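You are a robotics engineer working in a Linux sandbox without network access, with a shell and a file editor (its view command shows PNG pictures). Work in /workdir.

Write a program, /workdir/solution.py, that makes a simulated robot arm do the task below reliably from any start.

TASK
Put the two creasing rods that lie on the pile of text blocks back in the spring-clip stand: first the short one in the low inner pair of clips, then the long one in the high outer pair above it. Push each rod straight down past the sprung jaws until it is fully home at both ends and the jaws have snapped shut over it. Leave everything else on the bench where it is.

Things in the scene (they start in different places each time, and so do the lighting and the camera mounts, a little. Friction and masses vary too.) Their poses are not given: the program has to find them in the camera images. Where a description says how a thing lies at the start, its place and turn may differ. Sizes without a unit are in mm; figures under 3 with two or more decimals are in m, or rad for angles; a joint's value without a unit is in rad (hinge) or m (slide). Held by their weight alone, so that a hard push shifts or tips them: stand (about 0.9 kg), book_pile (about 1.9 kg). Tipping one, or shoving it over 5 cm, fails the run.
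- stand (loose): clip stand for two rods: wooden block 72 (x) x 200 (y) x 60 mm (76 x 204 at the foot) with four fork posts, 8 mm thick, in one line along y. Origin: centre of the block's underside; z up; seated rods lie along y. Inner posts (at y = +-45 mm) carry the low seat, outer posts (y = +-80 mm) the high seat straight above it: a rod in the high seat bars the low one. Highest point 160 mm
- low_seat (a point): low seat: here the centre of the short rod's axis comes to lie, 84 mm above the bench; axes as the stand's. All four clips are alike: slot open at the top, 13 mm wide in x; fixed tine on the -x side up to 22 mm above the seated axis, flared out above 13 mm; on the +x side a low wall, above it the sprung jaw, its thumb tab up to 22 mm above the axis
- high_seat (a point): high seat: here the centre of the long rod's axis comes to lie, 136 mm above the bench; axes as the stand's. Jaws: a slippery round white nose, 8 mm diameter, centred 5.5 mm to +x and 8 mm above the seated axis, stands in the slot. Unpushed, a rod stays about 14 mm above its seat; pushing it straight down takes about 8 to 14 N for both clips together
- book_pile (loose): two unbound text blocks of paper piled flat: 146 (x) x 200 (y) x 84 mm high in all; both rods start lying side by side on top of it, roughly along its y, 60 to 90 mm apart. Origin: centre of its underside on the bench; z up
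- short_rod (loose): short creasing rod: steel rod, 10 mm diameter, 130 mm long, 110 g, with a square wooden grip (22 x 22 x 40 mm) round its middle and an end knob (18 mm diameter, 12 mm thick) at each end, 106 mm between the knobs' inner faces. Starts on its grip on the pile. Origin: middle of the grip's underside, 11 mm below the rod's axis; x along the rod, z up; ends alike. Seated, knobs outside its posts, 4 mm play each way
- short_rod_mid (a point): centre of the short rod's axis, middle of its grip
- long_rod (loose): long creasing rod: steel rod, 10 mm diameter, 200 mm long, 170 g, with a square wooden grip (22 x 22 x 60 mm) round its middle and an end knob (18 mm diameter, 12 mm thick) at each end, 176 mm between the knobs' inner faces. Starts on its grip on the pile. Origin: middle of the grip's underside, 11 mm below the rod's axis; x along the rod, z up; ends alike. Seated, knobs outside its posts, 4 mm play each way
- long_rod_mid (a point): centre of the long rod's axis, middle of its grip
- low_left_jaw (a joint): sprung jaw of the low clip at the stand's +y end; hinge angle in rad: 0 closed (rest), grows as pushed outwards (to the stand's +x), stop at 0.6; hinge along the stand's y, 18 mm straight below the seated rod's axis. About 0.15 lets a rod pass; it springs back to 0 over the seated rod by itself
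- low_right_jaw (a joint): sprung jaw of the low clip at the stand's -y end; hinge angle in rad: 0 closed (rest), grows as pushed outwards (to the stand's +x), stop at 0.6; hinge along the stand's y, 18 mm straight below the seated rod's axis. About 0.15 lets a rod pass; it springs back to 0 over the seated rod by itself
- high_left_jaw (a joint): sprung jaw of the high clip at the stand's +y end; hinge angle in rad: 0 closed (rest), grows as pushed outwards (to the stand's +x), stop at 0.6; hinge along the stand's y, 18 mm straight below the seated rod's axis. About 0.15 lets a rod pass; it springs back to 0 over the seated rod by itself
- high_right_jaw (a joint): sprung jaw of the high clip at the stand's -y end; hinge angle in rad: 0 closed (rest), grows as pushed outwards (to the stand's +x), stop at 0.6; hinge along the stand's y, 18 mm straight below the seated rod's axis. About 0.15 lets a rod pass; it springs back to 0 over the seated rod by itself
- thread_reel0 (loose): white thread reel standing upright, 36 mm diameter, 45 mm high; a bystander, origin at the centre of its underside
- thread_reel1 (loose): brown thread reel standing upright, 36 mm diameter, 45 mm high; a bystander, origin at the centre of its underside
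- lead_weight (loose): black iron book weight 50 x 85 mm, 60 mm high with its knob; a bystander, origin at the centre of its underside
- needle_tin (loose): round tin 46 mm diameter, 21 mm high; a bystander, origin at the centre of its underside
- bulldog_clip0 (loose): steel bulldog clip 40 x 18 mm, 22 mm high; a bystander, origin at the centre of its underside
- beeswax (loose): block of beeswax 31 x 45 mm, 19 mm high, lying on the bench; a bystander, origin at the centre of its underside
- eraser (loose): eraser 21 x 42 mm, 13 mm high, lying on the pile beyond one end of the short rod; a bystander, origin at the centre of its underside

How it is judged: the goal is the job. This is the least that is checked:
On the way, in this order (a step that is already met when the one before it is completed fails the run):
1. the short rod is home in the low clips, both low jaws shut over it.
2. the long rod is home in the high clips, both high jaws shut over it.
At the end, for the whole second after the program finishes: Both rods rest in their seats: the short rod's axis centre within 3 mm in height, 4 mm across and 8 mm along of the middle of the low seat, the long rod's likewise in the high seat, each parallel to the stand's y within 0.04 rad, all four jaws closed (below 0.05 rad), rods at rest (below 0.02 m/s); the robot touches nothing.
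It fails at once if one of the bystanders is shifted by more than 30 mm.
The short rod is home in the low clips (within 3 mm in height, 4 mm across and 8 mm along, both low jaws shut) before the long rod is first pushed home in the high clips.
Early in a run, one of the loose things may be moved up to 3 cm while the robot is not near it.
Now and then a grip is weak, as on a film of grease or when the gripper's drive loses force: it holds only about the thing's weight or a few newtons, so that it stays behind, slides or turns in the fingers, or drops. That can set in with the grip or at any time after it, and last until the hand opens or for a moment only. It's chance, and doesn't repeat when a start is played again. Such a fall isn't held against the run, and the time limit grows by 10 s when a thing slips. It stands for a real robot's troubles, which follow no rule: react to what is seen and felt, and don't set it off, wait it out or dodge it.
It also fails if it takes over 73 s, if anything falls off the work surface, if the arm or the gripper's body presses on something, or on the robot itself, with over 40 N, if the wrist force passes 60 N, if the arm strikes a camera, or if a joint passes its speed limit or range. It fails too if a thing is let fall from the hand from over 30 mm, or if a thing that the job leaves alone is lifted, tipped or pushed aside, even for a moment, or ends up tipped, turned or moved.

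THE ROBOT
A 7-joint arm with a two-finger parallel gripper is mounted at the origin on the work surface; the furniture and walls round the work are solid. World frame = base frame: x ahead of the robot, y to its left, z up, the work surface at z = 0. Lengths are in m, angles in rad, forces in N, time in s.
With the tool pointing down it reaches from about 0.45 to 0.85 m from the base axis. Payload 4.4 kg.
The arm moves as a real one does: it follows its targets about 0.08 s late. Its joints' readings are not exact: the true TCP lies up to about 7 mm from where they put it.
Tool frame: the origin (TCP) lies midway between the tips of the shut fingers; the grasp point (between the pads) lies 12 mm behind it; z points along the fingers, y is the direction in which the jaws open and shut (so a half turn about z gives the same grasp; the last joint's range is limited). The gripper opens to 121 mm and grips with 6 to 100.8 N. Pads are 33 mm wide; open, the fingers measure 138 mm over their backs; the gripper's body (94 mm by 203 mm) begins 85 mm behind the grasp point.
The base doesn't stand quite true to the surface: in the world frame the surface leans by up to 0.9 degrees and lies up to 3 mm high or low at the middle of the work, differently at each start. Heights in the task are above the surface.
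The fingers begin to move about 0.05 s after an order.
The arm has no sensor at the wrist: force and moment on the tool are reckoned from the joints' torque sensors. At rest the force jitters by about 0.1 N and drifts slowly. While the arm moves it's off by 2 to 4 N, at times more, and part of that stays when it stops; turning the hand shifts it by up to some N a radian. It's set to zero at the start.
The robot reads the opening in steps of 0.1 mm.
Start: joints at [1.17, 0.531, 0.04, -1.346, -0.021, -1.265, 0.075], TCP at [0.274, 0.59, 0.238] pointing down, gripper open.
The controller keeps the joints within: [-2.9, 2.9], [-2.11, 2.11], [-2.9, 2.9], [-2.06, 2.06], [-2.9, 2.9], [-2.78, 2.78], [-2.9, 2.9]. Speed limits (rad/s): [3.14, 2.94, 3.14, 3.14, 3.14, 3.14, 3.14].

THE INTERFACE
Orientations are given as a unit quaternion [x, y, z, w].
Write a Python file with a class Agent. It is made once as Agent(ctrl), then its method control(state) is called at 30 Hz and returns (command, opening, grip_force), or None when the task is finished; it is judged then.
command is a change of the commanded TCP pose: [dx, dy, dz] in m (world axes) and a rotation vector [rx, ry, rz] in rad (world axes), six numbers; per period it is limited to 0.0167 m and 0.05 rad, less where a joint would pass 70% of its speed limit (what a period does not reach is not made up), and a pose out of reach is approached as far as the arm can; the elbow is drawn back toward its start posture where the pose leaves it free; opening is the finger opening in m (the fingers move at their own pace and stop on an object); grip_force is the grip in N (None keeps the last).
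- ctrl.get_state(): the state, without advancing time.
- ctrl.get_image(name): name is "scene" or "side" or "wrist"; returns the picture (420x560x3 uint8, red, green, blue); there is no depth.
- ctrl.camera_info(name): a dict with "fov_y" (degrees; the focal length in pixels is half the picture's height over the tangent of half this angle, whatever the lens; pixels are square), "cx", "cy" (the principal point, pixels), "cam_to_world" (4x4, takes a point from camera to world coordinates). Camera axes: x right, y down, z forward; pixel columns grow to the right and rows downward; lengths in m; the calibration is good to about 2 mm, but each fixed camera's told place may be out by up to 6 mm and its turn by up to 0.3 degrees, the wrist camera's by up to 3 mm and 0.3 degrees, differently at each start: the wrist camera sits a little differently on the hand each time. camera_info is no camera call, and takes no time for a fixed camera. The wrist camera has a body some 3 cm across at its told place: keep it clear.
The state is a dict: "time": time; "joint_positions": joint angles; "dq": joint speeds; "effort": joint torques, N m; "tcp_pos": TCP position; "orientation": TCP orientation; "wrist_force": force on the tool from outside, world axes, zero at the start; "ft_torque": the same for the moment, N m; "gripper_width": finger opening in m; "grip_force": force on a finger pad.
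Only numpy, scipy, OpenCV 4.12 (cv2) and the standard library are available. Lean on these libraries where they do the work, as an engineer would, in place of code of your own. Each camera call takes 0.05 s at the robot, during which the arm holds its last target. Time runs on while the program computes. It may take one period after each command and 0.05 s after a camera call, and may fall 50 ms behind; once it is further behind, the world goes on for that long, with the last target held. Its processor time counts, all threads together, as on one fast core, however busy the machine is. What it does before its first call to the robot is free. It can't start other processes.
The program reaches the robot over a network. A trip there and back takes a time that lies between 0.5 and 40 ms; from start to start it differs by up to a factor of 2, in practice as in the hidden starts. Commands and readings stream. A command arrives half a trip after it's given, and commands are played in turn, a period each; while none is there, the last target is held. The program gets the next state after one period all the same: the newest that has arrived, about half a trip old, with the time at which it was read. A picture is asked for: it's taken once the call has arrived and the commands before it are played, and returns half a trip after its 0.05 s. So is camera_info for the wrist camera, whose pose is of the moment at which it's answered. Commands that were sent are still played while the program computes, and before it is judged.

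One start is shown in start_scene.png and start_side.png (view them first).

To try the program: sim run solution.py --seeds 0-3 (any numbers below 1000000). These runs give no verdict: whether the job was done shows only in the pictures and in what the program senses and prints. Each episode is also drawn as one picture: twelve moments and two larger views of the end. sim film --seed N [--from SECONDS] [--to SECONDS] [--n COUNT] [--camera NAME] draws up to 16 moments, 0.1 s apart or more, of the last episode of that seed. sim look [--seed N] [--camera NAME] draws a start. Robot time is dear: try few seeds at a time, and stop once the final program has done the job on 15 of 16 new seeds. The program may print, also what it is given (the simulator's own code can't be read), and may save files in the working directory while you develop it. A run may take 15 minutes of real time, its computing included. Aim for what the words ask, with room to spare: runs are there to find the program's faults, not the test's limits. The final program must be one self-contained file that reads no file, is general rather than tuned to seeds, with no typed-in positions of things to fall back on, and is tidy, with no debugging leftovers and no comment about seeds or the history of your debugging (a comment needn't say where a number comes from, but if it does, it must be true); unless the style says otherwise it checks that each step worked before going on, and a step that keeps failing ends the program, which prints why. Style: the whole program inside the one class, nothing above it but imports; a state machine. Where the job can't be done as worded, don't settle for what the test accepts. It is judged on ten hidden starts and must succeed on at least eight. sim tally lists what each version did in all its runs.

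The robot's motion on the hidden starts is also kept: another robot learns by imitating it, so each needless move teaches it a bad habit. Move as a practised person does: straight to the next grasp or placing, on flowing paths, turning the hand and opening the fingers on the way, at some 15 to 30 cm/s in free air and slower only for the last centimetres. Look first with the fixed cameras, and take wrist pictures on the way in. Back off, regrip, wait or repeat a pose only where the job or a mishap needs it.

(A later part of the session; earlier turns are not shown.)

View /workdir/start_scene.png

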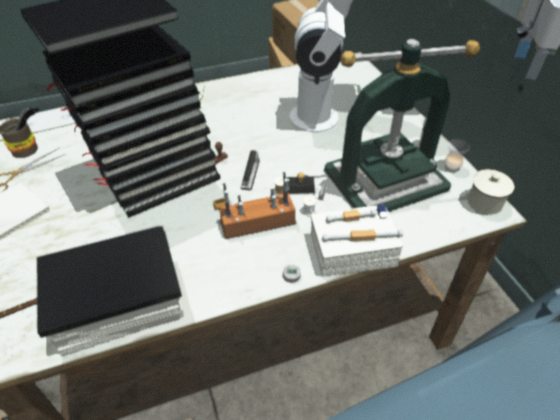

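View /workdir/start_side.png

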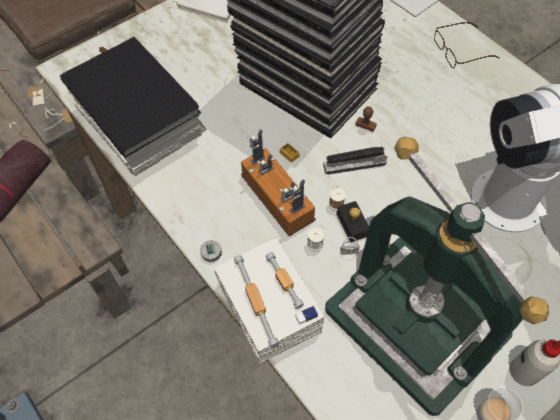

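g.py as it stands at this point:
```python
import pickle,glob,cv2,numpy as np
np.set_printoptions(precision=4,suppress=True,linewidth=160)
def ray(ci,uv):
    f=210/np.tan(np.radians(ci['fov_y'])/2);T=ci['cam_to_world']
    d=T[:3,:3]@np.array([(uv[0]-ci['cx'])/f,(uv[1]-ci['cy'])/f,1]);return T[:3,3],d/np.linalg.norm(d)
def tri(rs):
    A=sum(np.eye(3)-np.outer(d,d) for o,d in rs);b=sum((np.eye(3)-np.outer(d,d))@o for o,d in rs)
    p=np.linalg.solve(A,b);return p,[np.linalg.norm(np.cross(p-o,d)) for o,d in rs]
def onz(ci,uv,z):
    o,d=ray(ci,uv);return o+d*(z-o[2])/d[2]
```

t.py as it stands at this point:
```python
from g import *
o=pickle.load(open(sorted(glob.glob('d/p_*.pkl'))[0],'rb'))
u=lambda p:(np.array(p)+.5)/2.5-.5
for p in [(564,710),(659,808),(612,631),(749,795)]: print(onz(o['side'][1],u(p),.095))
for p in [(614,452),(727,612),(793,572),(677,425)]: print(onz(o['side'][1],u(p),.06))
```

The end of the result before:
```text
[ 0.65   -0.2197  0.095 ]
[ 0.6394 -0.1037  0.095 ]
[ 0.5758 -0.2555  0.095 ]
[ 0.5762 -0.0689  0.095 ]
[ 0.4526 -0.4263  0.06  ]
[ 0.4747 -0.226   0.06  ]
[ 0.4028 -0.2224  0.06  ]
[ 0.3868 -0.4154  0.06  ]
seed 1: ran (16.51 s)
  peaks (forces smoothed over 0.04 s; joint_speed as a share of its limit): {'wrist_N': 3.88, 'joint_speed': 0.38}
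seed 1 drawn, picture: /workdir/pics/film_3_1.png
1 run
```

```bash
cd /workdir; cat > t.py <<'E'
from g import *
from scipy.spatial.transform import Rotation as R
log,pics=pickle.load(open('d/ex1.pkl','rb'))
W=[]
for tag,n,im,ci,t0,s1,s2 in pics:
    if n=='wrist':
        Rt=R.from_quat(s2['orientation']).as_matrix();T=ci['cam_to_world']
        print(tag,t0,s1['time'],s2['time'],s2['tcp_pos'],Rt.T@(T[:3,3]-s2['tcp_pos']),R.from_matrix(Rt.T@T[:3,:3]).as_rotvec())
        W.append(im[:310,:,::-1]);cv2.imwrite(f'd/e_{tag}.png',cv2.resize(im[:310,:,::-1],None,fx=3,fy=3,interpolation=cv2.INTER_CUBIC))
W=W[1:]+W[:1]
cv2.imwrite('d/m.png',np.vstack([np.hstack(W[k:k+3]) for k in range(0,12,3)]))
for st,p,y in log[::8]:print('%.3f'%st['time'],p,(st['tcp_pos']-p)*1000,st['wrist_force'],st['joint_positions'].round(2),'%.4f'%st['gripper_width'])
E
python3 t.py
```

View /workdir/d/m.png

View /workdir/pics/film_3_1.png

```text
start 0.1333 0.2 0.225 [0.2737 0.5896 0.2385] [ 0.0773 -0.0056 -0.2114] [-0.1872 -0.1876  1.5624]
rod25 5.0583 5.125 5.15 [ 0.6463 -0.1615  0.2501] [ 0.0773 -0.0056 -0.2114] [-0.1871 -0.1876  1.5624]
rod0.19 6.0167 6.0833 6.1083 [ 0.6463 -0.1621  0.1902] [ 0.0773 -0.0056 -0.2114] [-0.1871 -0.1876  1.5624]
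rod0.14 6.975 7.0417 7.0667 [ 0.6463 -0.1621  0.1401] [ 0.0773 -0.0056 -0.2114] [-0.1871 -0.1875  1.5624]
mov 8.6333 8.7 8.725 [ 0.5425 -0.2384  0.2611] [ 0.0765 -0.0067 -0.2112] [-0.1873 -0.1877  1.5616]
mov 9.125 9.1917 9.2167 [ 0.4658 -0.295   0.2604] [ 0.0767 -0.0065 -0.2113] [-0.1872 -0.1876  1.5617]
st26 9.9833 10.05 10.075 [ 0.4254 -0.3247  0.2599] [ 0.0773 -0.0056 -0.2114] [-0.1871 -0.1876  1.5624]
st0.21 11.0833 11.15 11.1667 [ 0.4254 -0.325   0.21  ] [ 0.0773 -0.0056 -0.2114] [-0.1871 -0.1876  1.5624]
st0.18 12.0333 12.1083 12.125 [ 0.4254 -0.3249  0.1798] [ 0.0773 -0.0056 -0.2114] [-0.1872 -0.1876  1.5624]
stb 12.9917 13.0667 13.0833 [ 0.4253 -0.2596  0.1899] [ 0.0773 -0.0056 -0.2114] [-0.1871 -0.1876  1.5624]
stc 14.35 14.425 14.4417 [ 0.4705 -0.3001  0.1902] [ 0.0773 -0.0056 -0.2114] [-0.1871 -0.1876  1.5624]
closed 15.1083 15.1833 15.2 [ 0.4701 -0.3     0.19  ] [ 0.0773 -0.0056 -0.2114] [-0.1871 -0.1876  1.5624]
0.000 [0.2738 0.5895 0.2385] [-0.1432  0.0409 -0.0019] [0. 0. 0.] [ 1.17  0.53  0.04 -1.35 -0.02 -1.27  0.08] 0.1212
0.492 [0.2848 0.5863 0.2386] [-7.8765  3.1026  0.7664] [-0.4782  1.5137  0.0529] [ 1.17  0.53  0.04 -1.34 -0.02 -1.27  0.08] 0.0952
0.758 [0.3116 0.5774 0.239 ] [-13.4401   4.7889   0.1204] [-1.9735  1.7794 -2.1943] [ 1.14  0.54  0.02 -1.33 -0.01 -1.27  0.11] 0.0534
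1.025 [0.3515 0.5617 0.2395] [-18.466    7.7499  -0.2114] [-1.1896  0.5645  0.9966] [ 1.1   0.56  0.   -1.3  -0.   -1.28  0.15] 0.0500
1.292 [0.4015 0.5371 0.2402] [-22.3724  11.7823  -0.3031] [-1.6845  1.6611  1.5135] [ 1.04  0.58 -0.03 -1.27  0.02 -1.29  0.21] 0.0500
1.558 [0.4577 0.5017 0.241 ] [-24.5808  16.6626  -0.3772] [-0.8906  2.0217  0.5009] [ 0.96  0.6  -0.06 -1.24  0.03 -1.31  0.28] 0.0500
1.825 [0.5156 0.4542 0.2419] [-24.7445  21.9939  -0.4566] [-3.7109  0.8618  0.1848] [ 0.87  0.62 -0.09 -1.2   0.05 -1.33  0.37] 0.0500
2.092 [0.5704 0.3945 0.2429] [-22.7758  27.1663  -0.5465] [-2.8783  1.6081 -1.1229] [ 0.77  0.64 -0.12 -1.16  0.07 -1.34  0.46] 0.0500
2.358 [0.6174 0.3243 0.2439] [-18.8792  31.4025  -0.6175] [-3.549   1.6057 -0.372 ] [ 0.67  0.66 -0.15 -1.14  0.09 -1.35  0.57] 0.0500
2.625 [0.6532 0.2466 0.2449] [-13.6219  34.004   -0.6317] [-4.9301  3.4227  0.6521] [ 0.56  0.67 -0.18 -1.12  0.11 -1.36  0.67] 0.0500
2.892 [0.676  0.166  0.2459] [-7.8713 34.5795 -0.5945] [-6.6546  3.1357  0.0025] [ 0.45  0.67 -0.21 -1.11  0.13 -1.37  0.78] 0.0500
3.158 [0.6861 0.0871 0.2469] [-2.2377 33.1731 -0.6981] [-3.9404  1.9342 -0.6347] [ 0.35  0.67 -0.23 -1.12  0.15 -1.37  0.88] 0.0500
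3.425 [0.6856 0.0145 0.2478] [ 1.7329 29.775  -0.8256] [-5.7674  6.2851 -0.9288] [ 0.25  0.67 -0.26 -1.13  0.16 -1.36  0.97] 0.0500
3.692 [ 0.6777 -0.0484  0.2485] [ 4.3627 24.9804 -0.7201] [-5.3064  4.4589 -1.9367] [ 0.16  0.66 -0.27 -1.15  0.17 -1.35  1.06] 0.0500
3.958 [ 0.6664 -0.0991  0.2492] [ 5.2241 19.6858 -0.4924] [-6.3608  5.3874  0.0555] [ 0.08  0.65 -0.28 -1.17  0.17 -1.35  1.14] 0.0500
4.225 [ 0.6554 -0.1357  0.2497] [ 4.5091 13.7708  0.0009] [-4.9714  6.1487 -0.9413] [ 0.02  0.64 -0.28 -1.19  0.17 -1.34  1.2 ] 0.0500
4.492 [ 0.6479 -0.157   0.2499] [2.6556 7.008  0.0417] [-4.0262  5.082  -0.5794] [-0.03  0.63 -0.27 -1.2   0.16 -1.33  1.25] 0.0500
4.758 [ 0.646 -0.162  0.25 ] [0.2139 0.2955 0.0628] [-5.3299  7.0821  0.454 ] [-0.05  0.62 -0.25 -1.21  0.15 -1.33  1.28] 0.0500
5.025 [ 0.646 -0.162  0.25 ] [0.2884 0.5662 0.0024] [-4.9133  6.5094  0.7766] [-0.07  0.61 -0.22 -1.22  0.13 -1.33  1.29] 0.0500
5.383 [ 0.646 -0.162  0.225] [ 0.6083 -0.203  16.7643] [-5.1702  6.2275  2.4964] [-0.08  0.61 -0.19 -1.24  0.11 -1.3   1.3 ] 0.0500
5.650 [ 0.646  -0.162   0.1921] [-0.2874  0.2493 11.3313] [-6.2516  6.3258 -1.4504] [-0.09  0.63 -0.17 -1.3   0.11 -1.22  1.3 ] 0.0500
5.917 [ 0.646 -0.162  0.19 ] [-0.0901  0.024  -0.9275] [-5.9321  5.6198  0.709 ] [-0.1   0.64 -0.15 -1.32  0.1  -1.19  1.31] 0.0500
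6.275 [ 0.646 -0.162  0.177] [ 0.5471 -0.3798 11.072 ] [-7.2373  6.0607  0.7496] [-0.11  0.63 -0.14 -1.33  0.09 -1.19  1.32] 0.0500
6.542 [ 0.646  -0.162   0.1463] [-0.0343  0.1089 12.5469] [-3.7781  7.5052 -0.1053] [-0.12  0.65 -0.12 -1.37  0.08 -1.13  1.32] 0.0500
6.808 [ 0.646 -0.162  0.14 ] [-0.4893  0.1382 -1.1342] [-4.3958  6.3499  1.1137] [-0.13  0.67 -0.11 -1.39  0.07 -1.09  1.33] 0.0500
7.167 [ 0.646  -0.162   0.1489] [ 0.3375 -0.1604 -8.4141] [-3.6438  5.9515 -0.7086] [-0.13  0.66 -0.09 -1.4   0.06 -1.09  1.33] 0.0500
7.433 [ 0.646 -0.162  0.2  ] [ -0.2849   0.1198 -26.0855] [-6.26    6.7782 -2.8812] [-0.14  0.63 -0.08 -1.36  0.05 -1.16  1.34] 0.0500
7.700 [ 0.646  -0.162   0.2511] [  0.4322  -0.1722 -18.1241] [-4.3604  6.33    0.4179] [-0.15  0.58 -0.06 -1.28  0.04 -1.28  1.36] 0.0500
7.967 [ 0.6417 -0.1652  0.26  ] [4.8493 2.8731 1.2019] [-3.9921  4.4722 -0.1715] [-0.16  0.57 -0.05 -1.24  0.03 -1.34  1.36] 0.0500
8.233 [ 0.6115 -0.1875  0.26  ] [16.3915 13.1519 -1.0657] [-4.3793  9.0352 -0.6542] [-0.19  0.54 -0.05 -1.28  0.02 -1.32  1.34] 0.0500
8.500 [ 0.5629 -0.2233  0.26  ] [22.6191 16.8768  0.173 ] [-4.2234  6.5575  0.6546] [-0.24  0.48 -0.06 -1.38  0.03 -1.28  1.27] 0.0500
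8.858 [ 0.5081 -0.2637  0.26  ] [25.5554 18.5134 -0.033 ] [-1.9683  8.7884  1.9279] [-0.31  0.43 -0.08 -1.47  0.04 -1.24  1.17] 0.0500
9.125 [ 0.4595 -0.2995  0.26  ] [20.5214 15.1707 -0.03  ] [-5.9935  5.0742  1.2522] [-0.39  0.38 -0.11 -1.55  0.04 -1.22  1.06] 0.0500
9.483 [ 0.4293 -0.3218  0.26  ] [11.0541  8.4981 -0.5169] [-3.9385  4.5849 -0.2598] [-0.46  0.35 -0.13 -1.59  0.05 -1.2   0.98] 0.0500
9.750 [ 0.425 -0.325  0.26 ] [-0.7394 -0.8777  0.237 ] [-4.9643  7.1378  1.7705] [-0.49  0.34 -0.13 -1.61  0.05 -1.2   0.95] 0.0500
10.250 [ 0.425  -0.325   0.2583] [0.2766 0.1512 1.7154] [-5.6006  5.6042 -0.1912] [-0.49  0.34 -0.12 -1.61  0.04 -1.2   0.95] 0.0500
10.517 [ 0.425  -0.325   0.2309] [ 0.2655 -0.3985 15.2939] [-4.3446  7.3523  1.553 ] [-0.5   0.35 -0.11 -1.63  0.04 -1.16  0.95] 0.0500
10.783 [ 0.425 -0.325  0.21 ] [-0.4316  0.1554  4.3447] [-3.6219  5.7998  0.9695] [-0.5   0.37 -0.11 -1.68  0.04 -1.09  0.95] 0.0500
11.050 [ 0.425 -0.325  0.21 ] [ 0.2283  0.2783 -0.5029] [-3.1137  7.2883  0.1454] [-0.5   0.38 -0.1  -1.69  0.04 -1.08  0.95] 0.0500
11.400 [ 0.425  -0.325   0.1975] [ 0.5392 -0.2607  8.8473] [-3.9421  6.0208  1.9957] [-0.51  0.38 -0.1  -1.69  0.04 -1.07  0.95] 0.0500
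11.667 [ 0.425 -0.325  0.181] [-0.2452 -0.1474  5.5059] [-5.3497  4.2232 -0.4687] [-0.51  0.4  -0.1  -1.72  0.04 -1.03  0.95] 0.0500
11.933 [ 0.425 -0.325  0.18 ] [-0.0206  0.0978 -0.5555] [-5.4438  4.2939 -0.1034] [-0.51  0.4  -0.09 -1.73  0.04 -1.01  0.95] 0.0500
12.292 [ 0.425  -0.3081  0.1826] [ -0.5909 -14.2825  -2.4709] [-5.6404  3.15    1.6094] [-0.51  0.4  -0.09 -1.74  0.04 -1.01  0.96] 0.0500
12.558 [ 0.425  -0.2682  0.1887] [ -0.0483 -16.1673  -2.1468] [-4.7972  5.1713  0.8142] [-0.45  0.36 -0.09 -1.78  0.04 -1.    1.02] 0.0500
12.825 [ 0.425 -0.26   0.19 ] [0.9715 1.3135 0.8655] [-6.3028  6.1688 -0.3579] [-0.4   0.33 -0.09 -1.81  0.03 -1.    1.06] 0.0500
13.183 [ 0.4272 -0.2619  0.19  ] [-1.9869  2.1118 -0.236 ] [-6.0918  5.8287 -0.1497] [-0.4   0.33 -0.09 -1.81  0.03 -1.    1.07] 0.0500
13.450 [ 0.4408 -0.2741  0.19  ] [-7.3334  5.4357  0.0393] [-5.0675  8.638   2.005 ] [-0.39  0.36 -0.12 -1.78  0.05 -1.01  1.22] 0.0500
13.717 [ 0.4583 -0.2896  0.19  ] [-7.9025  5.6897 -0.3713] [-5.0291  9.0433 -1.1354] [-0.37  0.41 -0.17 -1.71  0.08 -1.03  1.52] 0.0500
13.983 [ 0.4694 -0.2995  0.19  ] [-3.9287  1.8996 -0.8287] [-2.5817  8.2325  0.6702] [-0.35  0.45 -0.22 -1.65  0.11 -1.06  1.79] 0.0500
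14.250 [ 0.47 -0.3   0.19] [-0.0527 -0.6284 -0.761 ] [-2.2137  8.8502  0.3436] [-0.35  0.46 -0.22 -1.63  0.11 -1.06  1.87] 0.0500
14.608 [ 0.47 -0.3   0.19] [ 0.0332 -0.1475  0.0958] [-3.1538  8.9589 -0.8108] [-0.36  0.46 -0.2  -1.63  0.1  -1.06  1.88] 0.0398
14.875 [ 0.47 -0.3   0.19] [-0.1727  0.1794  0.0594] [-2.8527  9.2923 -0.5812] [-0.37  0.45 -0.19 -1.64  0.09 -1.06  1.89] 0.0018
```

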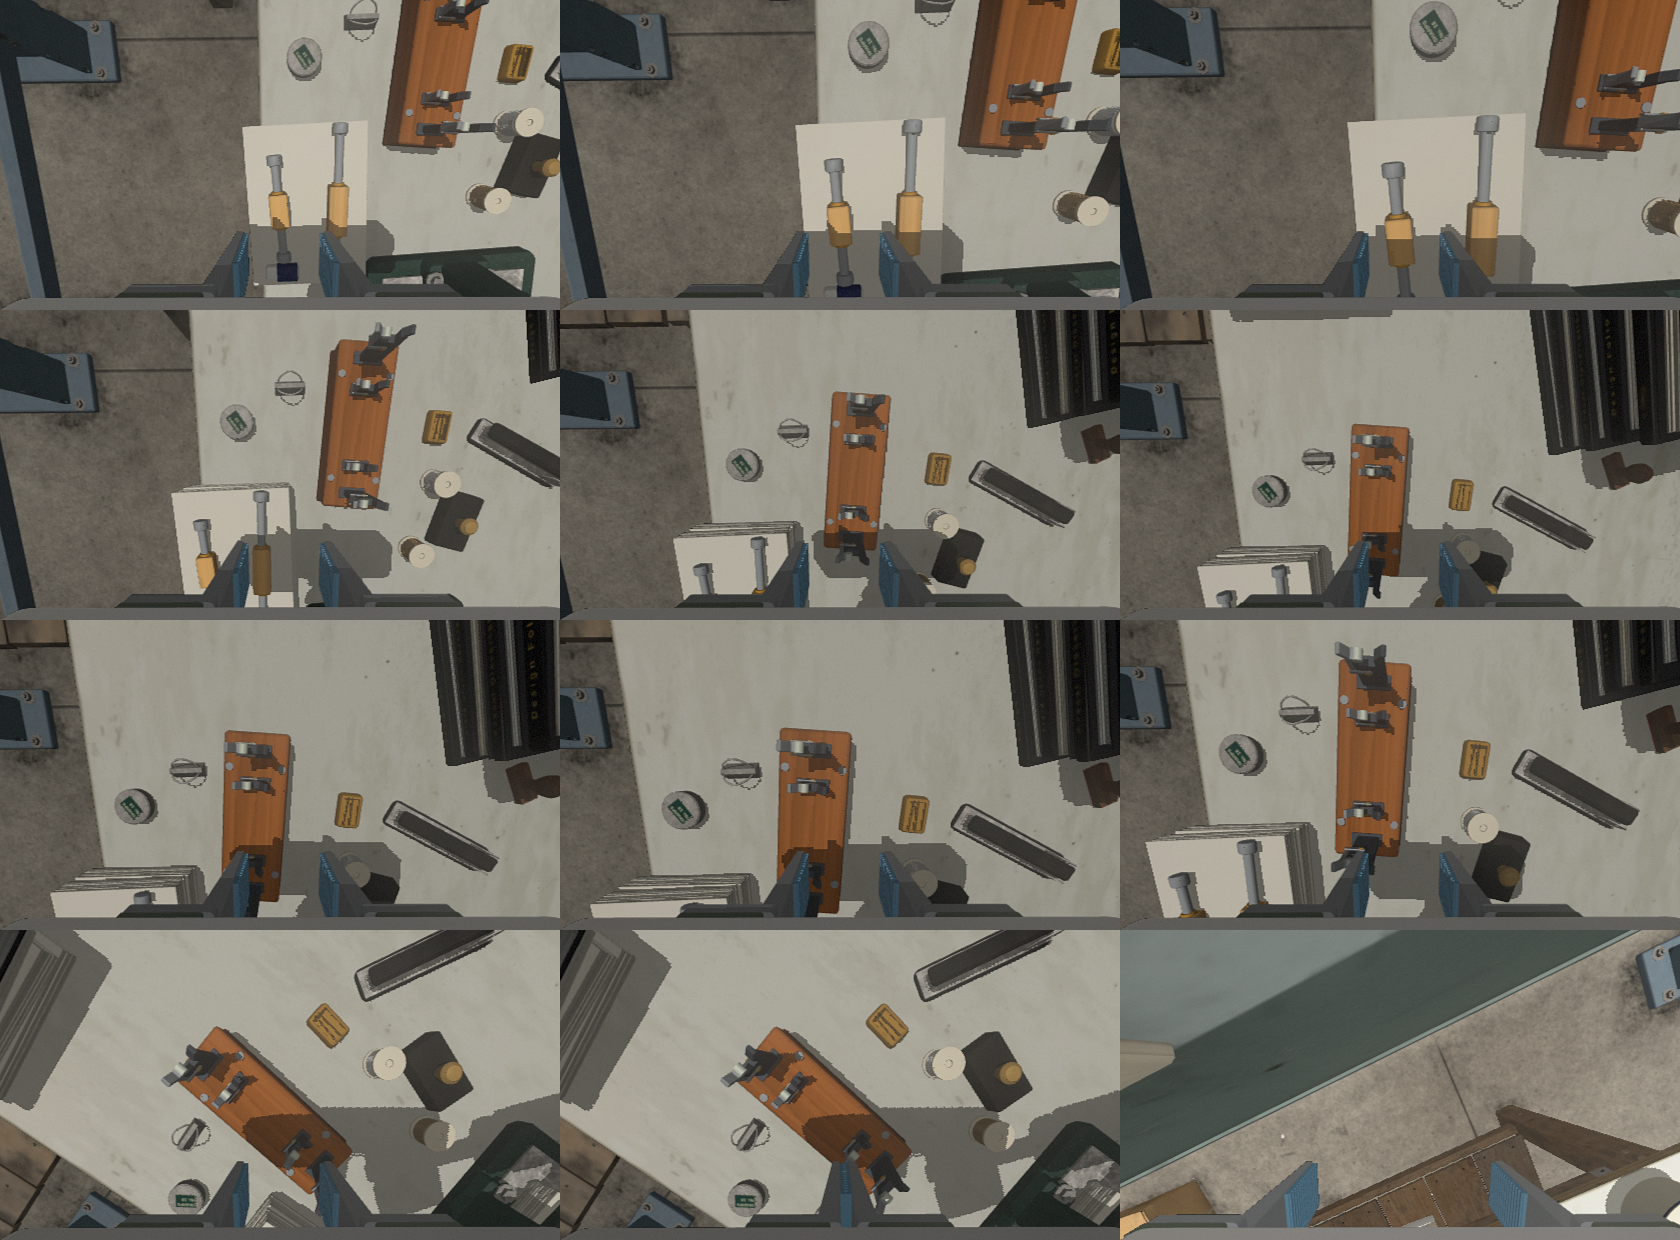

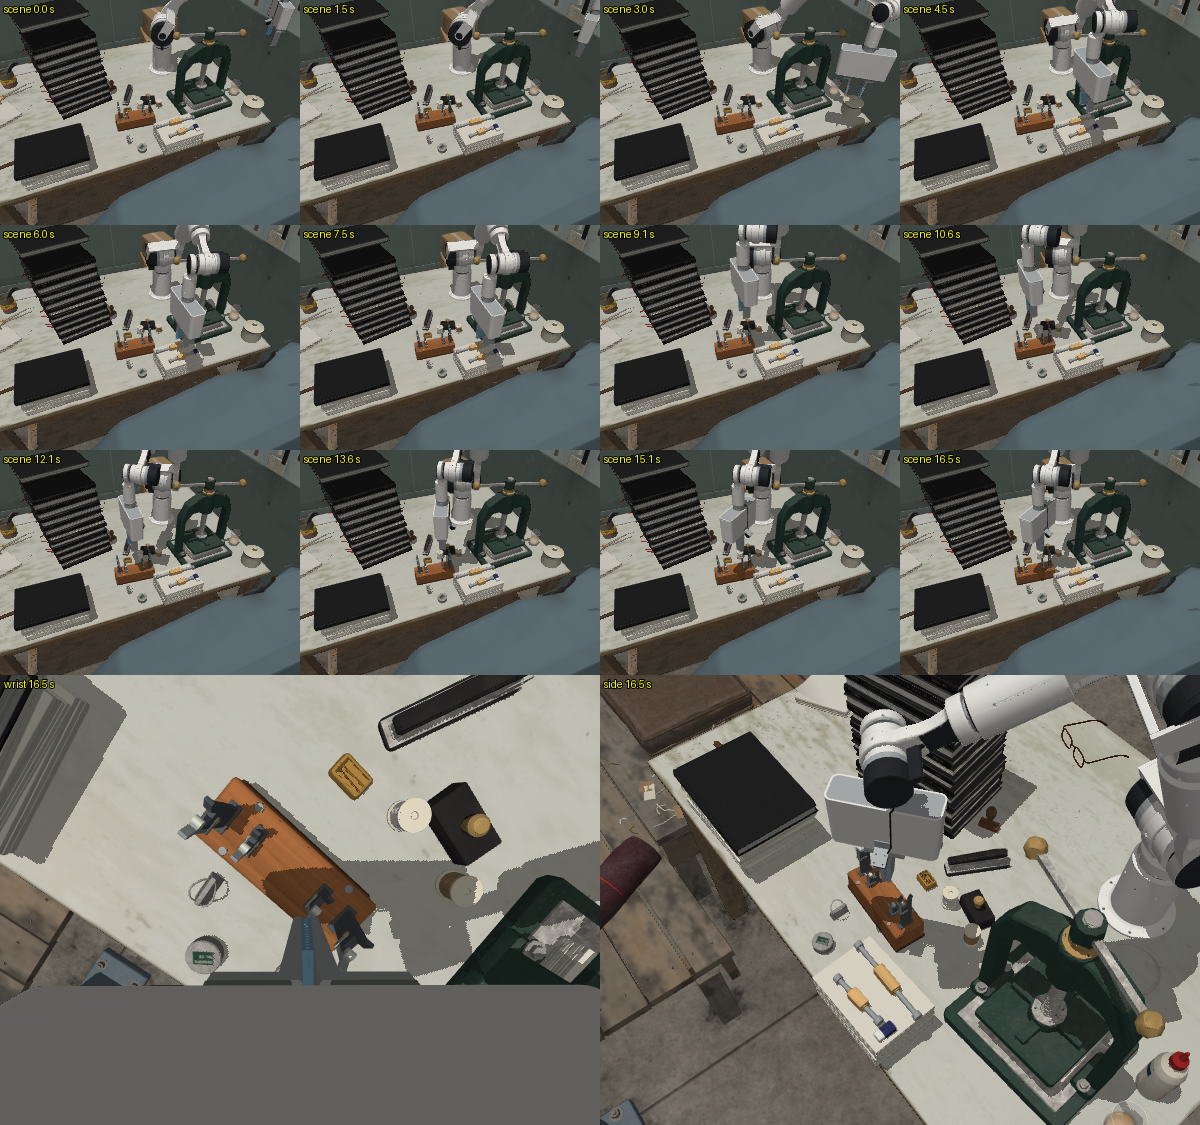

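```bash
cd /workdir; cat > t.py <<'E'
from g import *
log,pics=pickle.load(open('d/ex1.pkl','rb'))
P={(p[0],p[1]):p for p in pics}
z=lambda im,k:cv2.resize(im[...,::-1],None,fx=k,fy=k,interpolation=cv2.INTER_CUBIC)
cv2.imwrite('d/m.png',np.hstack([z(P['st0.18','wrist'][2][90:300,200:340],5),z(P['stb','wrist'][2][10:290,200:340],3.75),z(P['rod0.14','wrist'][2][90:300,230:350],5)]))
cv2.imwrite('d/m2.png',np.hstack([z(P['start','side'][2][130:360,190:340],4),z(P['st26','side'][2][130:360,190:340],4),z(P['closed','wrist'][2][80:310,150:370],4)]))
E
python3 t.py
```

View /workdir/d/m.png

View /workdir/d/m2.png

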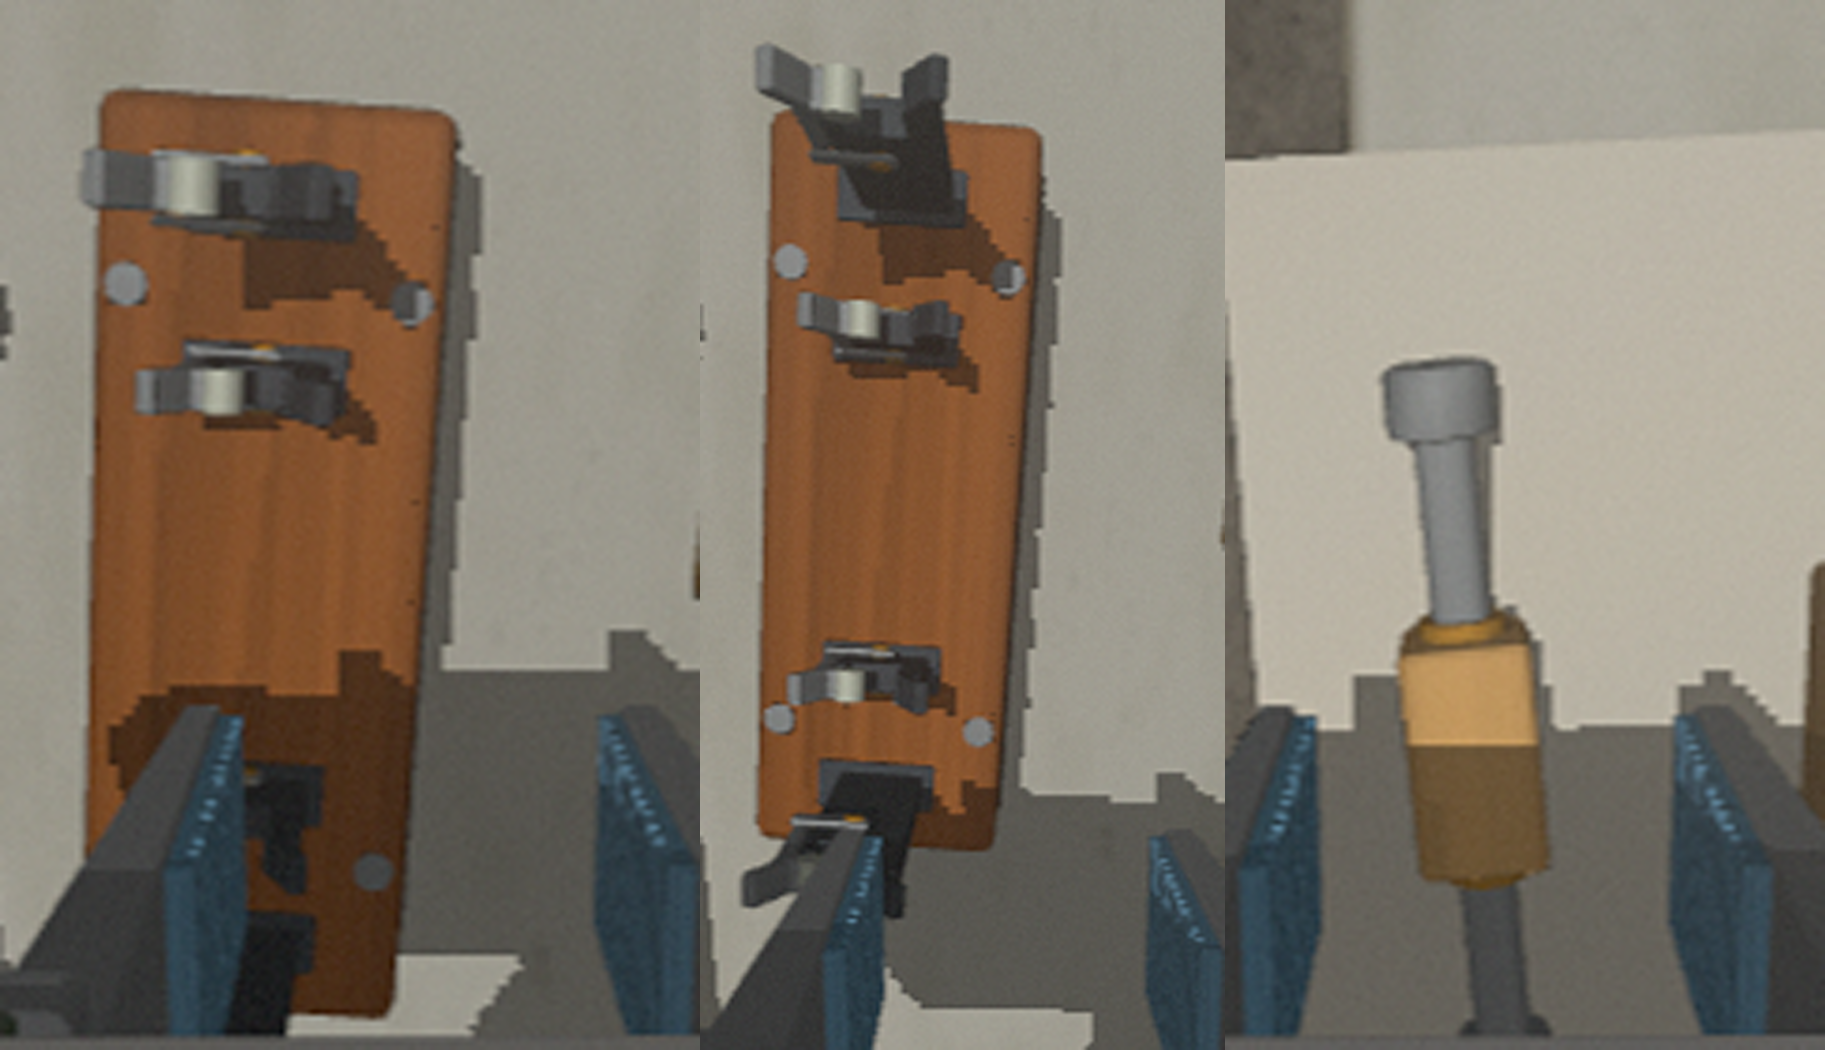

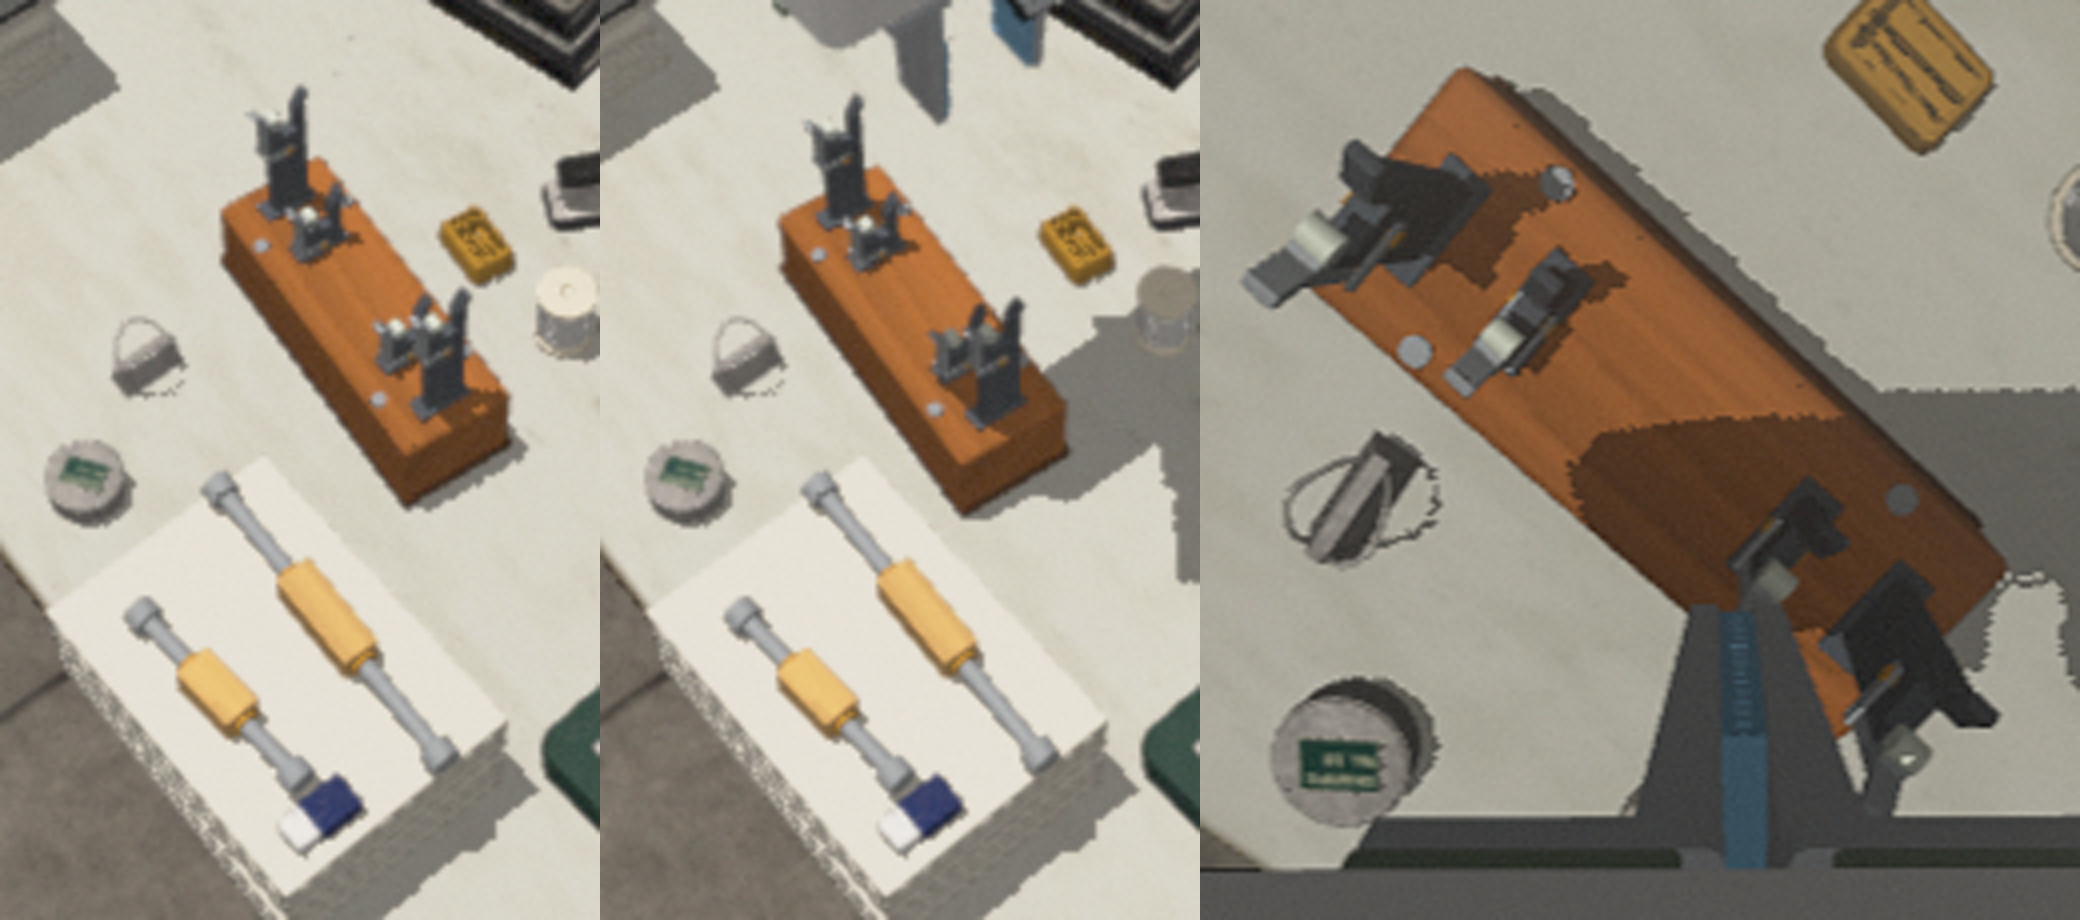

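```bash
cd /workdir; cat > t.py <<'E'
from g import *
log,pics=pickle.load(open('d/ex1.pkl','rb'))
P={(p[0],p[1]):p for p in pics}
import colorsys
# hue histograms of saturated pixels
ims=[cv2.imread(f'pics/look_{s}.png')[...,::-1][110:400,180:345] for s in range(4,16)]+[cv2.imread(f'pics/look_{s}.png')[...,::-1][190:285,205:400] for s in range(1,4)]+[P[k,'wrist'][2][:300,200:480] for k in('rod25','rod0.14','st0.18')]
for im in ims:
    h=cv2.cvtColor(cv2.GaussianBlur(im.astype(np.float32)/255,(3,3),0),cv2.COLOR_RGB2HSV)
    m=(h[...,1]>.35)&(h[...,2]>.15)
    a=m&(h[...,0]<29);b=m&(h[...,0]>29)&(h[...,0]<50)
    print(np.histogram(h[...,0][m],np.arange(12,52,2))[0],np.percentile(h[...,1][a],[10,50,90]).round(2),np.percentile(h[...,1][b],[10,50,90]).round(2))
def straight(im,a,b):
    g=im.astype(np.float32).mean(2);a=np.array(a,float);b=np.array(b,float);d=(b-a)/np.linalg.norm(b-a);n=np.array([-d[1],d[0]])
    t=np.linspace(0,1,200);k=np.arange(-5,5.01,.25)
    q=a+t[:,None,None]*(b-a)+k[None,:,None]*n
    v=cv2.remap(g,q[...,0].astype('f'),q[...,1].astype('f'),cv2.INTER_LINEAR).reshape(10,20,-1).mean(1)
    gr=np.abs(v[:,4:]-v[:,:-4])**3;e=(gr*k[2:-2]).sum(1)/gr.sum(1);print((e-np.polyval(np.polyfit(range(10),e,1),range(10))).round(2))
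straight(P['start','wrist'][2],(4,252),(510,2))
straight(P['st26','wrist'][2],(60,4),(90,230))
straight(P['start','side'][2],(60,96),(200,281))
straight(P['start','scene'][2],(4,384),(500,224))
im=P['start','wrist'][2];z=lambda im,k:cv2.resize(im[...,::-1],None,fx=k,fy=k,interpolation=cv2.INTER_CUBIC)
cv2.imwrite('d/m.png',np.hstack([z(im[220:305,150:215],10),z(im[220:305,355:420],10)]))
# screws
def pt(tag,uv): return ray(P[tag,'wrist'][3],uv)
A=lambda x,y:(200+(x+.5)/5-.5,90+(y+.5)/5-.5);B=lambda x,y:(200+(x-700+.5)/3.75-.5,10+(y+.5)/3.75-.5);C=lambda x,y:(150+(x-1200+.5)/4-.5,80+(y+.5)/4-.5)
for n,r in dict(s1=[pt('st0.18',A(125,284)),pt('stb',B(790,261)),pt('closed',C(1414,351))],s2=[pt('st0.18',A(412,303)),pt('stb',B(1008,277)),pt('closed',C(1557,183))],s3=[pt('st0.18',A(373,872)),pt('stb',B(977,731)),pt('closed',C(1901,499))],nh=[pt('st0.18',A(190,184)),pt('stb',B(836,88)),pt('closed',C(1320,238))],nl=[pt('st0.18',A(217,391)),pt('stb',B(859,319)),pt('closed',C(1501,340))]).items():print(n,tri(r),tri(r[:2])[0])
E
python3 t.py
```

View /workdir/d/m.png

```text
[   0    0    0    0    1   78  477 1486   16   95  204  188  252   44    0    0    0    0    0] [0.36 0.56 0.6 ] [0.39 0.46 0.52]
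[   0    0    0    0   14   63  232  700 1257   44   47  188  517  127   20    2    1    0    0] [0.49 0.66 0.7 ] [0.41 0.48 0.7 ]
[   0    0    0    0    1   48  113  362 1566  172  168  139  213  183   29    0    0    0    0] [0.43 0.6  0.63] [0.41 0.61 0.64]
[   0    0    0    0    1   20  137  671 2484   24   51   77  225  174  108   53    0    0    0] [0.49 0.64 0.66] [0.4  0.47 0.66]
[   0    0    0    0    0   48  621 2367   30    2   58  248  110   84   62   15    0    0    0] [0.4  0.59 0.63] [0.38 0.42 0.53]
[   0    0    0    0    2   44  314 1678  262  110  335  108  136    4    0    0    0    0    0] [0.39 0.55 0.59] [0.4  0.45 0.57]
[   0    0    0    0    0   11 1228  324    2    1   39  332  346    2    0    0    0    0    0] [0.37 0.51 0.56] [0.37 0.41 0.48]
[   0    0    0    0    0    5  237 2367  266  136  232  171  152    6    0    0    0    0    0] [0.43 0.54 0.57] [0.39 0.44 0.53]
[   0    0    0    0    1   12  106  851 1374   39  161  337   85  216    6    0    0    0    0] [0.48 0.63 0.65] [0.39 0.47 0.67]
[   0    0    0    0    7   43  167  586 2304   15   43   85  211  390   54    1    0    0    0] [0.49 0.64 0.66] [0.41 0.51 0.66]
[   0    0    0    0    1   15  128 1002 1173   15   86  363  434   60    0    0    0    0    0] [0.49 0.62 0.66] [0.4  0.49 0.66]
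[   0    0    0    1    0   17  114  902 1826   31   24  247  153  338    2    2    1    0    0] [0.5  0.65 0.67] [0.4  0.48 0.69]
[   0    0    0    0    0   45 1090  819   51   99  359  195  214  148   44   35   64   37    0] [0.51 0.66 0.68] [0.36 0.41 0.49]
[   0    0    0    0    0    3   55  299 1331  518   72   66  153  181   68   58   61    0    0] [0.45 0.63 0.64] [0.37 0.61 0.64]
[   0    0    0    0    0    1   11  261 1281  614   35   37   76  104  104   21    6    0    0] [0.44 0.58 0.61] [0.38 0.6  0.62]
[   0    0    0    0   27 1033 7800  153   12    4  853  814    3    0    0    0    0    0    0] [0.41 0.61 0.64] [0.43 0.48 0.5 ]
[   0    0    0    0   15 1110 5601  359    0    8 1690 1513   28    0    0    0    0    0    0] [0.4  0.54 0.66] [0.42 0.49 0.51]
[   0    0    0    0    8  436 7511  549   19    6   10  692  229    1    3    0    0    0    0] [0.53 0.64 0.67] [0.46 0.54 0.59]
[-0.33 -0.01  0.2   0.05  0.03  0.43 -0.06 -0.03 -0.26 -0.01]
[-3.75  1.62  1.3   0.81  1.22  0.86  0.02 -1.71  0.63 -1.01]
[-0.24  0.02  0.13  0.12  0.12  0.03 -0.01 -0.12 -0.02 -0.01]
[ 0.94 -0.2  -0.7  -0.69 -0.69 -0.62  2.48  0.62 -0.54 -0.59]
s1 (array([ 0.4847, -0.3941,  0.0696]), [np.float64(0.00030988779893810947), np.float64(0.0010997052291745217), np.float64(0.0012976825481546036)]) [ 0.4853 -0.3938  0.0646]
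s2 (array([ 0.4275, -0.3903,  0.069 ]), [np.float64(0.00044290587454272535), np.float64(0.001053934195322596), np.float64(0.001240824356251268)]) [ 0.4272 -0.39    0.064 ]
s3 (array([ 0.4357, -0.2686,  0.0702]), [np.float64(0.0004965177548093368), np.float64(0.0011373135927642615), np.float64(0.0013256329408611572)]) [ 0.4356 -0.2665  0.0655]
nh (array([ 0.461 , -0.4106,  0.1515]), [np.float64(0.000355912088671899), np.float64(0.0007270082734492577), np.float64(0.0008400844346847231)]) [ 0.4612 -0.4105  0.1496]
nl (array([ 0.4635, -0.3757,  0.1001]), [np.float64(0.0002941902438885788), np.float64(0.0008423322246582946), np.float64(0.0010213427531727878)]) [ 0.4637 -0.3753  0.097 ]
```

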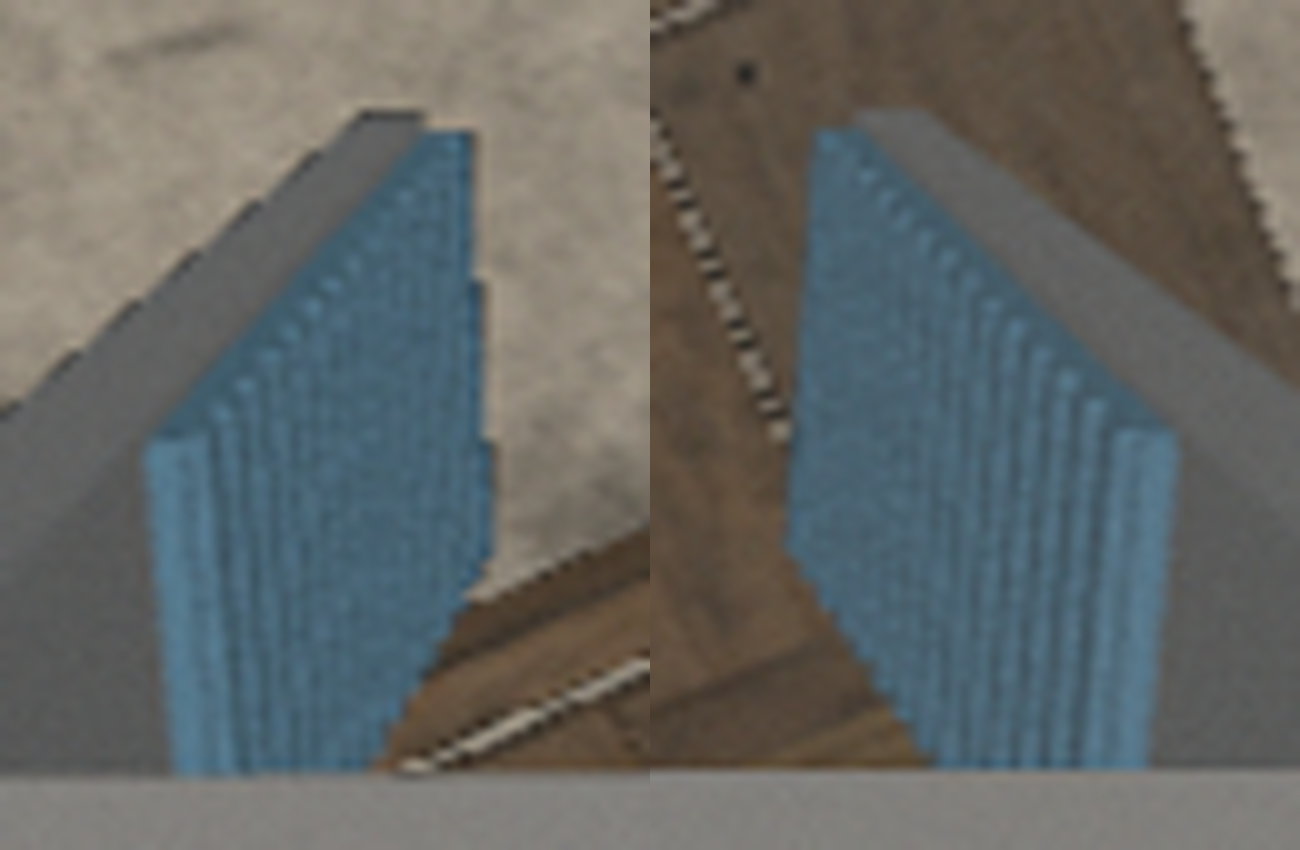

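```bash
cd /workdir; cat > t.py <<'E'
from g import *
log,pics=pickle.load(open('d/ex1.pkl','rb'))
P={(p[0],p[1]):p for p in pics}
ims=[(cv2.imread(f'pics/look_{s}.png')[...,::-1],np.s_[110:400,180:345]) for s in range(4,16)]+[(cv2.imread(f'pics/look_{s}.png')[...,::-1],np.s_[190:285,205:400]) for s in range(1,4)]+[(P[k,'wrist'][2],np.s_[:300,200:480]) for k in('rod25','rod0.14','st0.18')]
for im,sl in ims:
    s=im[::4,::4].reshape(-1,3).astype(np.float32);mx=s.max(1);mn=s.min(1)
    k=(mx>np.percentile(mx,65))&(mn>.75*mx)&(mx<250);w=np.median(s[k]/s[k].mean(1,keepdims=True),0)
    im=(im/w)[sl]
    h=cv2.cvtColor(cv2.GaussianBlur(im.astype(np.float32)/255,(3,3),0),cv2.COLOR_RGB2HSV)
    m=(h[...,1]>.3)&(h[...,2]>.12)
    a=m&(h[...,0]<27);b=m&(h[...,0]>27)&(h[...,0]<50)
    print(w.round(2),np.histogram(h[...,0][m],np.arange(12,52,2))[0],np.percentile(h[...,1][a],[10,50,90]).round(2),np.percentile(h[...,1][b],[10,50,90]).round(2))
E
python3 t.py
```

```text
[1.03 1.02 0.96] [  0   0   1  48 244 355 800 664  31 248 103 219 187   7   0   0   0   0   0] [0.32 0.52 0.57] [0.35 0.42 0.49]
[1.03 1.01 0.96] [   0    0    0   15   40  121  218  603 1273   60   38  131  480  204   32    5    2    0    0] [0.35 0.5  0.58] [0.42 0.63 0.68]
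[1.01 1.01 0.99] [   0    0    0    8   36   72  138  429 1519  180  195  113  234  161   21    0    0    0    0] [0.33 0.44 0.56] [0.41 0.6  0.63]
[1.01 1.01 0.98] [   0    0    1    3   33  120  299 1896 1051   46   66  191  203  136   86   17    0    0    0] [0.34 0.5  0.58] [0.43 0.63 0.65]
[1.03 1.01 0.96] [   0    0    0    5   78  367  963 1639    4    9  106  202   99   79   54   25    2    0    0] [0.35 0.54 0.59] [0.35 0.45 0.61]
[1.02 1.01 0.97] [   0    0    0   11   48  248  642 1399   69  258  165  144   91    0    0    0    0    0    0] [0.35 0.42 0.57] [0.4  0.56 0.58]
[1.04 1.02 0.95] [  0   0   0  10 152 712 574   0   1  26 171 388  99   0   0   0   0   0   0] [0.33 0.47 0.52] [0.31 0.35 0.44]
[1.02 1.01 0.97] [   0    0    0    0   21  162  861 1856   88  204  106  246   77    0    0    0    0    0    0] [0.39 0.5  0.54] [0.37 0.48 0.56]
[1.01 1.01 0.98] [   0    0    0    3   18   67  343 1726  260  104  360  133  104  148    0    0    0    0    0] [0.38 0.56 0.61] [0.43 0.62 0.65]
[1.01 1.01 0.98] [   0    0    0    4   37  126  202 1318 1484   22   85  112  296  292   22    0    0    0    0] [0.34 0.5  0.58] [0.46 0.63 0.65]
[1.03 1.01 0.95] [   0    0    1    2   24   80  226 1278  709   27  115  380  284  130    1    0    0    0    0] [0.35 0.52 0.58] [0.43 0.59 0.63]
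[1.02 1.01 0.96] [   0    1    0    0   21   99  278 1679  817   26  104  226  145  284    1    2    0    0    0] [0.36 0.52 0.59] [0.42 0.63 0.65]
[1.01 1.02 0.97] [   0    0    3   15   62  912 1036   82  341  252  159  200  100   35   76   49    9    0    0] [0.45 0.65 0.67] [0.33 0.39 0.48]
[0.99 1.01 1.  ] [   0    0    0    0   10   57  183 1079  966  133   94  191  175  109   93   40    0    0    0] [0.36 0.55 0.63] [0.36 0.62 0.64]
[0.99 1.01 1.  ] [   0    0    0    0    5   39  223 1001  994   44   40  131  124  109   25   69    0    0    0] [0.37 0.55 0.61] [0.36 0.6  0.62]
[1.04 1.02 0.94] [   0    0   26  289 1412 3225 3845    6    6   79 1432  128    4    0    0    0    0    0    0] [0.36 0.57 0.6 ] [0.37 0.43 0.45]
[1.04 1.02 0.94] [   0    0   12  234 1447 2763 2408    6    3  252 2491  393   40    0    0    0    0    0    0] [0.35 0.51 0.63] [0.37 0.43 0.46]
[1.04 1.02 0.94] [   0    0    6   43  361 3758 4256   56    6    4   84  793   43    8    5    0    0    0    0] [0.49 0.61 0.64] [0.41 0.5  0.55]
```

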